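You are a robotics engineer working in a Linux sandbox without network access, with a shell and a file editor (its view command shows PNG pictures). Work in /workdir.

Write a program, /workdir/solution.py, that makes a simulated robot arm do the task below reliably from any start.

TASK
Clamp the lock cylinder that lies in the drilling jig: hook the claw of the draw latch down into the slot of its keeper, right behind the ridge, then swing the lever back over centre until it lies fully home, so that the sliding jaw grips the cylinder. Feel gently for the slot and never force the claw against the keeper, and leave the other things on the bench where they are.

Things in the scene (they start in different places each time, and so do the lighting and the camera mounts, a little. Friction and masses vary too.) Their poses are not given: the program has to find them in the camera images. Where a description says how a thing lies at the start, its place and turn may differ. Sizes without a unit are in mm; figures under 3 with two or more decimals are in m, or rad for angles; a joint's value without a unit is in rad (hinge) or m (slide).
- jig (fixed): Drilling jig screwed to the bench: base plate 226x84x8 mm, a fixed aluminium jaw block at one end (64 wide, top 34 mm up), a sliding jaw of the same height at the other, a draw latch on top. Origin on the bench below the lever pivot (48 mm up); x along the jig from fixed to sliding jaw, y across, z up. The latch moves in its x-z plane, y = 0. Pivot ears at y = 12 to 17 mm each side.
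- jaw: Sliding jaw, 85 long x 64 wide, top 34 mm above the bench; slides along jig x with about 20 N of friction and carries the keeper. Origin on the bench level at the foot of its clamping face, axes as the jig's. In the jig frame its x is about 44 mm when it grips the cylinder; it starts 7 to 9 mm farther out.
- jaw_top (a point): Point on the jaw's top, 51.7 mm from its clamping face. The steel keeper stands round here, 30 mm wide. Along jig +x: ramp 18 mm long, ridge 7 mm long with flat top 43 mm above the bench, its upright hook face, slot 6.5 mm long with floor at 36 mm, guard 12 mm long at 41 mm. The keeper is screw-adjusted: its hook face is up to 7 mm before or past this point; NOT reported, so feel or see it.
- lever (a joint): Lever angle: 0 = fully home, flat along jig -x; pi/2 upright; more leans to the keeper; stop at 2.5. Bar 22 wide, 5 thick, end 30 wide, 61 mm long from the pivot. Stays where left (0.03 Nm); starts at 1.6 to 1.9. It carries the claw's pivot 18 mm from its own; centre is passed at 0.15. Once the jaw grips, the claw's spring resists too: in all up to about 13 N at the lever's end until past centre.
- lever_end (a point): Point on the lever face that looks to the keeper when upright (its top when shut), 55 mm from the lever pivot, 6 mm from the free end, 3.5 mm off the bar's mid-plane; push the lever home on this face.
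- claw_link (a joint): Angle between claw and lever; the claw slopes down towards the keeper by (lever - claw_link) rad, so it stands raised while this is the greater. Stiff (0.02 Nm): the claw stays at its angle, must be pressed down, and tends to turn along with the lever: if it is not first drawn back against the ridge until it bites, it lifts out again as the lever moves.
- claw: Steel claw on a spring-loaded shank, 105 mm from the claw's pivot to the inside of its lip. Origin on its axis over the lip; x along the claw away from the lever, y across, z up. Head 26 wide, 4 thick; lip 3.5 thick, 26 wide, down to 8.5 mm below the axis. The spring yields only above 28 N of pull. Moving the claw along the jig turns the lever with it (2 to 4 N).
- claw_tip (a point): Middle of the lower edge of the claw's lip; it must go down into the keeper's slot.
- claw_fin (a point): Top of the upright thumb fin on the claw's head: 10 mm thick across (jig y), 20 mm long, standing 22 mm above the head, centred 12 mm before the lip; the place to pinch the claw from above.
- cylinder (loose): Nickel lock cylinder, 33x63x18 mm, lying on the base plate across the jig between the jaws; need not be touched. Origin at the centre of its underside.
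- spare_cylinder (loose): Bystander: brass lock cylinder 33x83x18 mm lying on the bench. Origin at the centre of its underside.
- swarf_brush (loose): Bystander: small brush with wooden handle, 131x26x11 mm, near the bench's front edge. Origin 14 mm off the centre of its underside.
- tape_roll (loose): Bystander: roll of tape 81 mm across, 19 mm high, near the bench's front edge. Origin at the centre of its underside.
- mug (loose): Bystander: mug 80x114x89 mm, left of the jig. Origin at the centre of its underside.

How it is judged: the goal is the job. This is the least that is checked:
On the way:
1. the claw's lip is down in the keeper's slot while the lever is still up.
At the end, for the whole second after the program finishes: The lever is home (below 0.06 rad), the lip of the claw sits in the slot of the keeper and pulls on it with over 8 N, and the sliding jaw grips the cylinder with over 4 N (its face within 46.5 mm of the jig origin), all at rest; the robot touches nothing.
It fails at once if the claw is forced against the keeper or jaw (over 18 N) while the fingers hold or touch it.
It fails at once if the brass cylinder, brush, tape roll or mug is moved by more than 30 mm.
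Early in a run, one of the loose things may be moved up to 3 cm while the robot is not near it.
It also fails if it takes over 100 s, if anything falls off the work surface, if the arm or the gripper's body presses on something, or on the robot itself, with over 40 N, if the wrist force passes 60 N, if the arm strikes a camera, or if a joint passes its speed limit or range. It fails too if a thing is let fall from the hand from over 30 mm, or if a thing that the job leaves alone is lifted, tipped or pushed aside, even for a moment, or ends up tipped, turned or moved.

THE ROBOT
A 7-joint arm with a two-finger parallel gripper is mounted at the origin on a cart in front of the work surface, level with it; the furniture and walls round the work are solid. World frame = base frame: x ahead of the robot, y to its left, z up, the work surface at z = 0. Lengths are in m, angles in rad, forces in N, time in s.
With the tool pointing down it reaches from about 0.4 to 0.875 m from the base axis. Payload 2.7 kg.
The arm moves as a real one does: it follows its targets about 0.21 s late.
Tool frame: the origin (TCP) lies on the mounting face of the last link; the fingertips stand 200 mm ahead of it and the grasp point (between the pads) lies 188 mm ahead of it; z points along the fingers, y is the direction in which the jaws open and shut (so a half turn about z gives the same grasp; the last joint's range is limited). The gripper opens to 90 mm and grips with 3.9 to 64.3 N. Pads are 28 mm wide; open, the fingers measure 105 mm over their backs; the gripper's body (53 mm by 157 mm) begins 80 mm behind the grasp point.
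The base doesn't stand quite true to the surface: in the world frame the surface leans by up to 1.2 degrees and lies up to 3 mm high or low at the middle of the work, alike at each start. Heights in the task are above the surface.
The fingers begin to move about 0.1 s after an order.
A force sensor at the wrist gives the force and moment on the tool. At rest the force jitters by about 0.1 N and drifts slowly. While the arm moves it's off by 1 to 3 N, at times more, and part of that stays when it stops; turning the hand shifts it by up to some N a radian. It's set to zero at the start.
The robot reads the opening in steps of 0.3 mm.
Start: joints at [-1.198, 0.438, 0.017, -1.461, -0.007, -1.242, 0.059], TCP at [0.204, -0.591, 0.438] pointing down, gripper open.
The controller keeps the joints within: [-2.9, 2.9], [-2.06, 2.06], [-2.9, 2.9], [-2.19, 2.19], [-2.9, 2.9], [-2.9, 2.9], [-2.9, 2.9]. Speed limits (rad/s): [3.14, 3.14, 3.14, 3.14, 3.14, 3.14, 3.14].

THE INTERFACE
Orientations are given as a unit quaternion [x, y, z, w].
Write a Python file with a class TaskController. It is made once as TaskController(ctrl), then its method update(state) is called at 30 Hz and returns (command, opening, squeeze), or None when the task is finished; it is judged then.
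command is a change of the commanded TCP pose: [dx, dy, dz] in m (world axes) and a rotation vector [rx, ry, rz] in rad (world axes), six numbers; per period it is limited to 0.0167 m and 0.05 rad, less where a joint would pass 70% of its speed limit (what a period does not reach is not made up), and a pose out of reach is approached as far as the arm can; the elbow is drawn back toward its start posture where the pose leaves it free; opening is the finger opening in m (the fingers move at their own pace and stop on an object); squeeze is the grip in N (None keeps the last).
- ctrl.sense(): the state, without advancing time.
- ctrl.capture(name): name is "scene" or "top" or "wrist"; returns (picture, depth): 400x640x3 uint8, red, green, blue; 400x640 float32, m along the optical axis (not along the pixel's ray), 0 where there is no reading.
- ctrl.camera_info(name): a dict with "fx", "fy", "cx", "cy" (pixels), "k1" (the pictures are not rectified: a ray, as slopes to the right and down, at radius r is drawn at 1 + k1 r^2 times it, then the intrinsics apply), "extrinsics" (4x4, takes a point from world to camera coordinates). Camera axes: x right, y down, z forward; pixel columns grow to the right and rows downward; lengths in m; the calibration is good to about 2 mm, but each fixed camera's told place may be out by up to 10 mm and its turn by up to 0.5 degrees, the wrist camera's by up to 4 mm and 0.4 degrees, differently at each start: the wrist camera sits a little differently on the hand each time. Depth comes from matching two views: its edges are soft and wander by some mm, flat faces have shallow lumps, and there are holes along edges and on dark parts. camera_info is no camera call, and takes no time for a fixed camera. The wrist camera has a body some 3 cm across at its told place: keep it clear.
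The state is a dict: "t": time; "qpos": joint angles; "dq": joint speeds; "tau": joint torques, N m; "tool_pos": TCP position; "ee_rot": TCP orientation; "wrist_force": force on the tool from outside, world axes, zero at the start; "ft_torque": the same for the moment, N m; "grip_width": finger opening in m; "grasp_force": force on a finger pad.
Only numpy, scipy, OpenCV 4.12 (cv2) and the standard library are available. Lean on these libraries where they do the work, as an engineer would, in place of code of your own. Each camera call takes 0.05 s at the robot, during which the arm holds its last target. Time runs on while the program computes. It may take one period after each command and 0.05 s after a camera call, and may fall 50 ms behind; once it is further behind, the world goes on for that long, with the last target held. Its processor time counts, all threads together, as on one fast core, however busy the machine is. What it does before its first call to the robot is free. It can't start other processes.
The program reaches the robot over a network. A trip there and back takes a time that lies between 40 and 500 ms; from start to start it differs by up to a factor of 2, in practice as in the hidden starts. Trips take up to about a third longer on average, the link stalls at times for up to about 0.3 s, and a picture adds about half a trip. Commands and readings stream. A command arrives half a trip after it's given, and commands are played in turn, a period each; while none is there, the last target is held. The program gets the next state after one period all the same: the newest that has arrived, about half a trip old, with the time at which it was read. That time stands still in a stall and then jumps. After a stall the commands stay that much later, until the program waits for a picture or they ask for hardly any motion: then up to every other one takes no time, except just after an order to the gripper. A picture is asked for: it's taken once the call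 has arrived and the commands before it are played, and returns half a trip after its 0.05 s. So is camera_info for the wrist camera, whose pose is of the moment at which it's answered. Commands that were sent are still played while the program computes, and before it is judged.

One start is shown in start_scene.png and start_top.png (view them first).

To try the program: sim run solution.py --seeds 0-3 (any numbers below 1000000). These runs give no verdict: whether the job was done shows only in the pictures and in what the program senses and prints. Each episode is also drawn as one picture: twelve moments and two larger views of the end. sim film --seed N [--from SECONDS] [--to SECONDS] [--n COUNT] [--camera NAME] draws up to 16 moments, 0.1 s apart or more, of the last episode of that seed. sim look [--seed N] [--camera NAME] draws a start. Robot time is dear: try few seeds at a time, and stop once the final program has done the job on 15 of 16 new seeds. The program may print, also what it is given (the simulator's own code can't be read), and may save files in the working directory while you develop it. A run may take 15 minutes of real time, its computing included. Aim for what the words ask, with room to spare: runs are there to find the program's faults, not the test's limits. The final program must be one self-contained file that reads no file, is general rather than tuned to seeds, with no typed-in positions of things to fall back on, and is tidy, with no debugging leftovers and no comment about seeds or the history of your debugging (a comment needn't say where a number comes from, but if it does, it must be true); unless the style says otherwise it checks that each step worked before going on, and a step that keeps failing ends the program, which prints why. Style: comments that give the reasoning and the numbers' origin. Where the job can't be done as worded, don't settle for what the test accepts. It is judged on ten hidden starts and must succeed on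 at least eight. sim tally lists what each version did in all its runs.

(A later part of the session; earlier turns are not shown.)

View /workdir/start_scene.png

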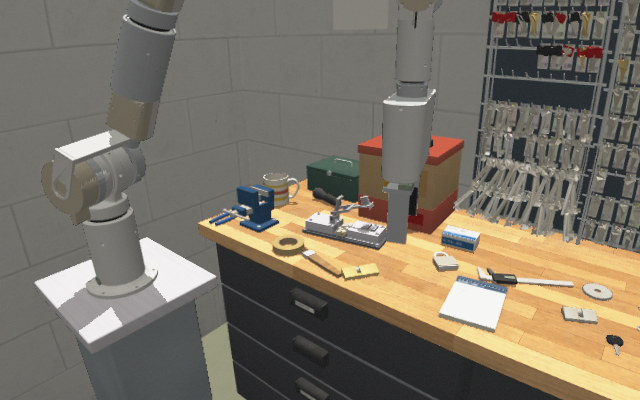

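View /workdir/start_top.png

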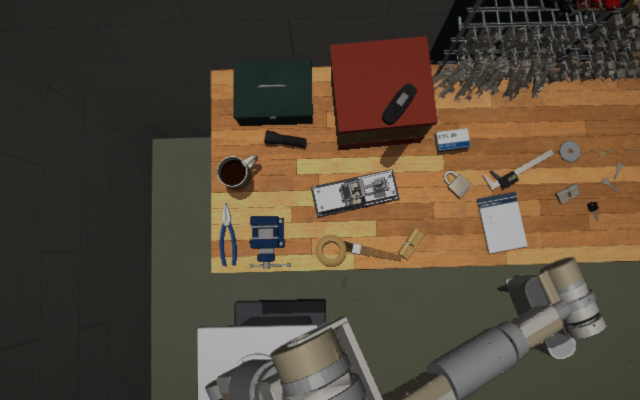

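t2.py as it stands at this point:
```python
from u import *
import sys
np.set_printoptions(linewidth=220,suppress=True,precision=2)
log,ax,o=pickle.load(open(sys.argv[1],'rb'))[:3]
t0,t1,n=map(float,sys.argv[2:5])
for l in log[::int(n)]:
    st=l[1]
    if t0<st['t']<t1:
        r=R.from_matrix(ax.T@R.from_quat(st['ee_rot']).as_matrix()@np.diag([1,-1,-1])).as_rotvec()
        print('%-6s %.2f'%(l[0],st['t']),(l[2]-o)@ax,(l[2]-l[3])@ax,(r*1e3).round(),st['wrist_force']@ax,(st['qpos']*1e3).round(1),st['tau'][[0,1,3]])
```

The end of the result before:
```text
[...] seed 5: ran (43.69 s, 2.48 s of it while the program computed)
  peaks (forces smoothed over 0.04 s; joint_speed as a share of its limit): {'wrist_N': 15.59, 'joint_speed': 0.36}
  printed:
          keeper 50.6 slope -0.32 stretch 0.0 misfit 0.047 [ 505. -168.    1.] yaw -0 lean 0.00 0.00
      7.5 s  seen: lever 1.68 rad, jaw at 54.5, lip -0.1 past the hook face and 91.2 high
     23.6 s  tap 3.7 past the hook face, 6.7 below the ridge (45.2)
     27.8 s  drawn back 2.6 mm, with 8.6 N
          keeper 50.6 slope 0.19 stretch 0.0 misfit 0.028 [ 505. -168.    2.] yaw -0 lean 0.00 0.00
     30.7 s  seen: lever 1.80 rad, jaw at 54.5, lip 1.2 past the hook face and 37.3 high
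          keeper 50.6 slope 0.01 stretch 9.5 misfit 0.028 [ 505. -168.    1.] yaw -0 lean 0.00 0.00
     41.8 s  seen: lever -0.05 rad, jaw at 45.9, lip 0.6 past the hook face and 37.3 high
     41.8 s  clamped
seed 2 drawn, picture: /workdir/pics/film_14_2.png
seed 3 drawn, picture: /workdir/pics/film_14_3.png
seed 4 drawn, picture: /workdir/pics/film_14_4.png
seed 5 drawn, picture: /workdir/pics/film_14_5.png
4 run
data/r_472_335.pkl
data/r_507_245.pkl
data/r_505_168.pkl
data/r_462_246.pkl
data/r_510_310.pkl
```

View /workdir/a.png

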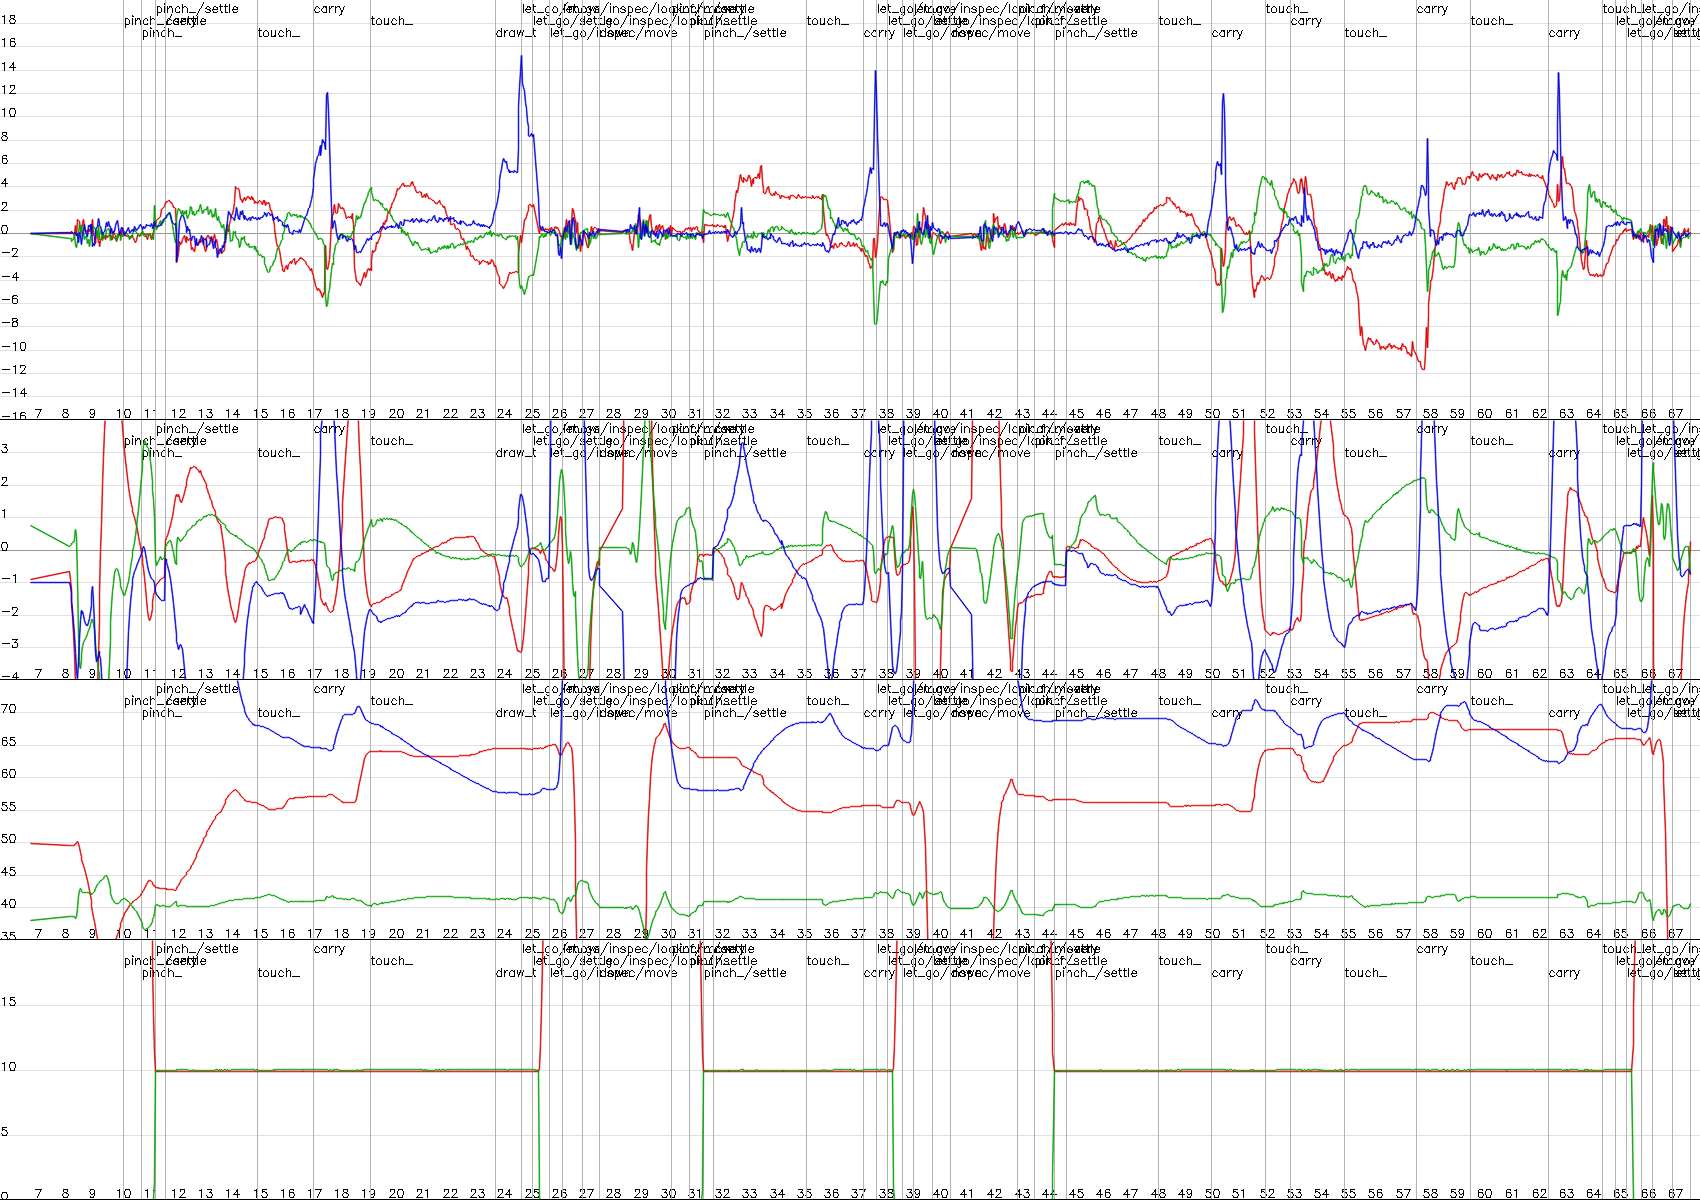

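```bash
cd /workdir; python3 t2.py data/r_472_335.pkl 16.7 18.1 1; echo; python3 t2.py data/r_472_335.pkl 23.5 25 2; python3 pl.py data/r_507_245.pkl 10 36
```

View /workdir/a.png

```text
touch_ 16.71 [97.7   1.07 63.53] [-0.36  0.18 -1.75] [  0. -34.  -0.] [-2.02  1.47  0.04] [ -667.9   626.9     6.9 -1600.5   -40.9  -886.1   814.6] [ -7.89 -21.3   14.94]
touch_ 16.74 [97.71  1.09 63.45] [-0.35  0.19 -1.75] [  0. -33.  -0.] [-1.88  1.5   0.27] [ -668.4   627.2     7.2 -1599.9   -40.4  -886.8   814. ] [ -7.89 -21.32  14.94]
touch_ 16.77 [97.73  1.1  63.38] [-0.35  0.16 -1.78] [  0. -33.  -0.] [-1.88  1.36  0.01] [ -668.8   627.6     7.5 -1599.3   -39.9  -887.6   813.4] [ -7.9  -21.31  14.93]
touch_ 16.79 [97.74  1.12 63.3 ] [-0.37  0.2  -1.82] [  0. -32.  -0.] [-1.78  1.5   0.02] [ -669.1   627.8     7.6 -1599.    -39.6  -888.    813.1] [ -7.89 -21.32  14.92]
touch_ 16.79 [97.76  1.14 63.22] [-0.35  0.22 -1.9 ] [  0. -32.  -0.] [-1.78  1.5   0.02] [ -669.1   627.8     7.6 -1599.    -39.6  -888.    813.1] [ -7.89 -21.32  14.92]
touch_ 16.79 [97.77  1.16 63.15] [-0.34  0.24 -1.97] [  0. -32.  -0.] [-1.78  1.5   0.02] [ -669.1   627.8     7.6 -1599.    -39.6  -888.    813.1] [ -7.89 -21.32  14.92]
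touch_ 16.79 [97.77  1.16 63.15] [-0.34  0.24 -1.97] [  0. -32.  -0.] [-1.78  1.5   0.02] [ -669.1   627.8     7.6 -1599.    -39.6  -888.    813.1] [ -7.89 -21.32  14.92]
touch_ 16.94 [97.79  1.18 63.07] [-0.34  0.25 -1.68] [ -0. -29.  -0.] [-2.03  1.31  1.15] [ -671.1   629.5     8.8 -1596.3   -37.2  -891.6   810.3] [ -7.81 -21.26  14.83]
touch_ 16.98 [97.8   1.2  62.99] [-0.36  0.25 -1.76] [ -0. -28.  -0.] [-2.12  1.29  1.39] [ -671.6   629.8     9.  -1595.6   -36.7  -892.5   809.8] [ -7.76 -21.04  14.64]
touch_ 17.01 [97.82  1.21 62.91] [-0.33  0.25 -1.81] [ -0. -27.  -0.] [-2.41  1.24  1.51] [ -671.9   630.1     9.2 -1595.1   -36.3  -893.3   809.3] [ -7.74 -20.91  14.58]
touch_ 17.04 [97.83  1.23 62.84] [-0.33  0.27 -1.87] [ -0. -27.  -0.] [-2.44  1.07  1.79] [ -672.2   630.3     9.4 -1594.6   -36.   -893.8   808.9] [ -7.77 -20.76  14.6 ]
touch_ 17.07 [97.85  1.24 62.76] [-0.32  0.27 -1.95] [ -0. -26.  -0.] [-2.54  1.11  2.11] [ -672.5   630.4     9.6 -1594.3   -35.6  -894.3   808.5] [ -7.91 -20.47  14.66]
touch_ 17.11 [97.86  1.26 62.68] [-0.32  0.28 -2.02] [ -0. -26.  -0.] [-2.73  0.87  2.2 ] [ -672.7   630.6     9.7 -1593.9   -35.4  -894.8   808.2] [ -8.   -20.19  14.7 ]
touch_ 17.14 [97.88  1.27 62.61] [-0.32  0.31 -2.09] [ -0. -25.  -0.] [-2.84  0.86  2.51] [ -673.    630.8     9.8 -1593.6   -35.1  -895.3   807.8] [ -8.03 -19.97  14.69]
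touch_ 17.18 [97.89  1.28 62.53] [-0.3   0.3  -2.15] [ -0. -25.  -0.] [-2.74  0.48  2.91] [ -673.3   631.     10.  -1593.2   -34.7  -895.9   807.4] [ -8.04 -19.74  14.65]
touch_ 17.21 [97.91  1.29 62.45] [-0.31  0.3  -2.22] [ -0. -24.  -0.] [-3.16  0.4   3.29] [ -673.6   631.2    10.1 -1592.7   -34.3  -896.5   807. ] [ -8.03 -19.51  14.6 ]
touch_ 17.24 [97.93  1.29 62.37] [-0.28  0.3  -2.27] [ -0. -24.  -0.] [-3.32  0.37  3.98] [ -673.9   631.5    10.3 -1592.2   -33.9  -897.2   806.5] [ -8.05 -19.27  14.53]
carry  17.27 [97.91  1.3  62.49] [-0.32  0.31 -2.13] [ -0. -23.  -0.] [-3.49  0.28  4.58] [ -674.3   631.7    10.5 -1591.7   -33.4  -898.    806. ] [ -8.07 -18.99  14.46]
carry  17.31 [97.85  1.3  62.83] [-0.38  0.31 -1.77] [ -0. -22.  -0.] [-3.76  0.14  5.2 ] [ -674.7   632.     10.7 -1591.1   -33.   -898.8   805.4] [ -8.1  -18.68  14.39]
carry  17.34 [97.76  1.31 63.37] [-0.47  0.29 -1.22] [ -0. -22.  -0.] [-4.19 -0.08  5.97] [ -675.1   632.3    11.  -1590.5   -32.5  -899.6   804.9] [ -8.12 -18.42  14.33]
carry  17.37 [97.64  1.31 64.07] [-0.62  0.3  -0.51] [ -0. -21.  -0.] [-4.38 -0.12  6.26] [ -675.4   632.5    11.1 -1590.    -32.1  -900.2   804.5] [ -8.13 -18.24  14.29]
carry  17.41 [97.49  1.31 64.88] [-0.76  0.28  0.31] [ -0. -20.  -0.] [-4.58 -0.35  6.55] [ -675.9   632.9    11.4 -1589.3   -31.5  -901.3   803.8] [ -8.16 -17.99  14.25]
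carry  17.44 [97.32  1.3  65.76] [-0.96  0.27  1.19] [ -0. -19.  -0.] [-4.42 -0.48  6.62] [ -676.4   633.2    11.7 -1588.6   -31.   -902.2   803.2] [ -8.19 -17.82  14.22]
carry  17.48 [97.15  1.3  66.63] [-1.13  0.27  2.07] [ -0. -19.  -0.] [-4.48 -0.4   7.05] [ -676.8   633.4    11.9 -1588.    -30.5  -903.1   802.7] [ -8.2  -17.62  14.2 ]
carry  17.51 [96.98  1.3  67.44] [-1.29  0.24  2.89] [ -0. -18.  -0.] [-4.75 -0.43  7.47] [ -677.2   633.7    12.2 -1587.4   -30.   -904.    802.1] [ -8.14 -17.5   14.12]
carry  17.53 [96.82  1.29 68.13] [-1.46  0.26  3.59] [ -0. -17.  -0.] [-4.7  -0.45  6.69] [ -677.5   633.9    12.4 -1587.    -29.7  -904.6   801.7] [ -7.88 -17.62  13.99]
carry  17.57 [96.7   1.29 68.66] [-1.6   0.23  4.14] [ -0. -17.  -0.] [-5.17 -0.56  8.02] [ -677.9   634.2    12.5 -1586.5   -29.2  -905.3   801.3] [ -7.11 -18.35  13.64]
carry  17.61 [96.63  1.28 69.  ] [-1.68  0.24  4.48] [ -0. -17.  -0.] [-4.88 -0.89  7.78] [ -677.8   634.2    12.5 -1586.4   -29.2  -905.3   801.3] [ -3.82 -20.19  12.72]
carry  17.63 [96.6   1.28 69.11] [-1.69  0.24  4.61] [ -0. -17.  -0.] [-4.93 -0.86  7.88] [ -677.8   634.2    12.5 -1586.4   -29.2  -905.3   801.3] [  0.17 -23.    11.08]
carry  17.68 [96.6   1.27 69.11] [-1.71  0.21  4.6 ] [ -0. -17.  -0.] [-4.72 -1.06  7.81] [ -677.8   634.2    12.4 -1586.4   -29.2  -905.3   801.4] [  7.24 -29.41   7.08]
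carry  17.71 [96.6   1.24 69.11] [-1.6  -0.04  4.59] [ -1. -17.  -1.] [-0.7  -5.37  7.14] [ -677.1   634.2    12.3 -1586.5   -29.6  -905.    803.5] [ 10.45 -35.75   3.03]
carry  17.74 [96.6   1.19 69.11] [-1.7  -0.45  4.7 ] [ -1. -20.  -2.] [-2.72 -6.28 11.83] [ -675.3   634.1    11.5 -1587.4   -31.4  -902.7   806.1] [ 11.38 -42.41   2.03]
carry  17.77 [96.6   1.12 69.11] [-1.78 -0.5   4.86] [ -1. -22.  -2.] [-2.76 -6.12 12.07] [ -673.2   633.8    10.  -1588.9   -33.6  -900.    808.8] [ 11.3  -42.7    1.77]
carry  17.81 [96.6   1.06 69.11] [-1.87 -0.54  4.97] [ -2. -29.  -3.] [-2.44 -5.13 10.53] [ -668.3   632.3     6.4 -1593.2   -37.3  -893.    813.8] [ 10.03 -42.69   2.74]
carry  17.84 [96.6   1.   69.11] [-1.88 -0.58  4.98] [ -2. -35.  -3.] [-1.9  -4.83  7.89] [ -663.7   630.6     2.9 -1597.6   -40.7  -886.1   818.2] [  9.13 -43.01   3.71]
carry  17.88 [96.6   0.94 69.11] [-1.91 -0.72  4.92] [ -2. -42.  -3.] [-0.38 -3.94  4.78] [ -658.8   628.7    -0.8 -1602.2   -44.1  -878.7   822.5] [  8.06 -43.44   4.33]
carry  17.91 [96.6   0.9  69.11] [-1.89 -0.87  4.88] [ -1. -48.  -3.] [ 1.48 -3.22  2.23] [ -654.1   627.     -4.2 -1606.5   -47.4  -871.7   826.4] [  7.24 -44.05   4.93]
carry  17.94 [96.6   0.86 69.11] [-1.88 -0.95  4.76] [ -1. -54.  -3.] [ 1.86 -2.58  0.42] [ -649.8   625.3    -7.5 -1610.5   -50.5  -865.4   830.3] [  7.62 -46.14   4.65]
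carry  17.98 [96.6   0.83 69.11] [-1.83 -0.87  4.57] [ -1. -59.  -3.] [ 1.99 -2.67  0.76] [ -645.8   623.6   -10.6 -1614.2   -53.2  -860.    833.7] [  7.27 -46.46   4.87]
carry  18.01 [96.6   0.8  69.11] [-1.75 -0.77  4.2 ] [ -1. -63.  -3.] [ 2.34 -1.87  0.82] [ -642.2   621.8   -13.5 -1617.5   -55.5  -855.5   836.4] [  7.06 -46.01   4.84]
carry  18.03 [96.6   0.78 69.11] [-1.68 -0.74  3.81] [ -1. -66.  -3.] [ 2.79 -1.59  1.08] [ -639.7   620.4   -15.5 -1619.6   -56.8  -852.7   838.1] [  6.91 -45.45   4.71]
carry  18.07 [96.63  0.77 69.11] [-1.5  -0.7   3.07] [ -1. -70.  -2.] [ 2.13 -1.07  0.75] [ -636.3   618.2   -18.2 -1622.5   -58.6  -849.    840.3] [  6.82 -44.83   4.49]

touch_ 23.51 [105.23   1.14  56.93] [-0.04 -0.21 -1.66] [0. 7. 0.] [-2.03 -0.36  0.75] [ -697.    658.3    17.7 -1555.6   -11.7  -928.3   775.1] [ -7.29 -22.49  15.69]
touch_ 23.57 [105.25   1.13  56.77] [-0.09 -0.19 -1.69] [0. 8. 0.] [-2.09 -0.05  0.69] [ -698.    658.9    18.4 -1554.6   -11.1  -929.6   774.3] [ -7.34 -22.51  15.68]
touch_ 23.63 [105.28   1.13  56.62] [-0.12 -0.17 -1.71] [0. 9. 0.] [-2.13 -0.12  0.55] [ -698.9   659.5    19.  -1553.7   -10.5  -930.7   773.5] [ -7.38 -22.54  15.67]
touch_ 23.71 [105.31   1.14  56.46] [-0.15 -0.18 -1.73] [ 0. 11.  0.] [-2.22 -0.08  0.36] [ -700.    660.2    19.7 -1552.5    -9.7  -932.2   772.5] [ -7.43 -22.58  15.65]
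touch_ 23.77 [105.34   1.14  56.3 ] [-0.18 -0.13 -1.73] [ 0. 12.  0.] [-2.28  0.22  0.55] [ -701.    660.9    20.4 -1551.6    -9.1  -933.6   771.7] [ -7.46 -22.6   15.64]
touch_ 23.84 [105.36   1.14  56.15] [-0.21 -0.12 -1.73] [ 0. 14. -0.] [-2.    0.03  0.88] [ -702.    661.6    21.1 -1550.5    -8.4  -934.9   770.9] [ -7.49 -22.61  15.61]
touch_ 23.91 [105.39   1.15  55.99] [-0.2  -0.13 -1.82] [ 0. 15.  0.] [-2.53 -0.08  1.85] [ -702.9   662.1    21.7 -1549.5    -7.8  -936.4   770. ] [ -7.62 -22.1   15.42]
draw_t 23.98 [105.17   1.15  55.91] [-0.44 -0.16 -1.87] [ 0. 16.  0.] [-2.82 -0.17  2.36] [ -703.9   662.7    22.4 -1548.4    -7.1  -937.9   769.2] [ -7.73 -21.69  15.35]
draw_t 24.04 [104.93   1.15  55.89] [-0.69 -0.14 -1.84] [ 0. 18.  0.] [-3.28 -0.27  3.28] [ -704.8   663.2    23.1 -1547.4    -6.4  -939.5   768.4] [ -7.85 -21.19  15.24]
draw_t 24.11 [104.68   1.15  55.97] [-0.95 -0.15 -1.71] [ 0. 19.  0.] [-3.96 -0.09  4.53] [ -705.7   663.7    23.8 -1546.3    -5.8  -941.    767.6] [ -7.98 -20.63  15.11]
draw_t 24.18 [104.41   1.15  56.16] [-1.24 -0.17 -1.49] [ 0. 21.  0.] [-4.18 -0.09  5.45] [ -706.7   664.3    24.5 -1545.2    -5.1  -942.5   766.7] [ -8.1  -20.07  14.95]
draw_t 24.24 [104.24   1.14  56.43] [-1.41 -0.17 -1.19] [ 0. 22.  0.] [-4.39 -0.34  6.41] [ -707.7   664.8    25.2 -1544.1    -4.4  -944.2   765.8] [ -8.03 -19.77  14.75]
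draw_t 24.31 [104.19   1.14  56.75] [-1.48 -0.16 -0.87] [ 0. 23.  0.] [-4.04 -0.49  6.06] [ -708.6   665.2    25.9 -1543.2    -3.7  -945.7   765.1] [ -7.8  -19.86  14.57]
draw_t 24.38 [104.13   1.13  57.05] [-1.52 -0.18 -0.59] [ 0. 24.  0.] [-3.7  -0.3   5.51] [ -709.4   665.5    26.5 -1542.6    -3.2  -946.7   764.5] [ -7.55 -20.13  14.46]
draw_t 24.44 [103.85   1.13  57.31] [-1.81 -0.18 -0.34] [ 1. 25. -0.] [-3.16 -0.16  5.19] [ -709.7   665.5    26.7 -1542.3    -2.9  -947.    764.3] [ -7.27 -20.79  14.36]
draw_t 24.50 [103.56   1.12  57.55] [-2.08 -0.19 -0.08] [ 1. 25. -0.] [-3.02 -0.23  5.23] [ -709.7   665.6    26.7 -1542.4    -2.9  -947.    764.3] [ -5.92 -22.28  13.27]
draw_t 24.57 [103.28   1.12  57.78] [-2.38 -0.18  0.13] [ 1. 25. -0.] [-3.07 -0.17  5.31] [ -709.7   665.5    26.7 -1542.3    -2.9  -947.    764.3] [ -2.47 -25.34  10.93]
draw_t 24.64 [102.99   1.12  58.02] [-2.66 -0.19  0.38] [ 1. 25. -0.] [-3.08 -0.25  5.36] [ -709.7   665.6    26.7 -1542.3    -2.9  -947.    764.3] [  1.   -28.72   8.28]
draw_t 24.71 [102.7    1.12  58.25] [-2.96 -0.18  0.61] [ 1. 25. -1.] [-2.94 -0.52  5.2 ] [ -709.7   665.6    26.7 -1542.4    -2.9  -947.    765.6] [  4.48 -32.45   5.32]
draw_t 24.77 [102.53   1.11  58.5 ] [-3.12 -0.25  0.93] [ 1. 25. -2.] [-3.03 -1.28  7.27] [ -709.6   665.5    26.7 -1542.6    -3.   -946.5   766.8] [  6.04 -36.4    3.8 ]
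draw_t 24.84 [102.46   1.06  58.88] [-3.12 -0.43  1.47] [ 1. 24. -3.] [-0.66 -4.27 12.51] [ -709.2   665.4    26.5 -1543.4    -3.2  -945.1   767.7] [  7.7  -38.66   2.67]
let_go/move 24.91 [102.48   1.02  59.03] [-3.11 -0.5   1.71] [ 1. 23. -3.] [-0.5 -4.5 15.2] [ -708.9   665.3    26.5 -1543.8    -3.8  -944.3   768.5] [  8.56 -39.71   1.86]
let_go/move 24.97 [102.89   1.09  58.81] [-2.69 -0.45  1.46] [ 1. 22. -3.] [ 0.69 -4.98 12.49] [ -708.4   664.8    26.5 -1544.7    -4.8  -943.2   769.3] [  9.02 -39.55   2.26]
```

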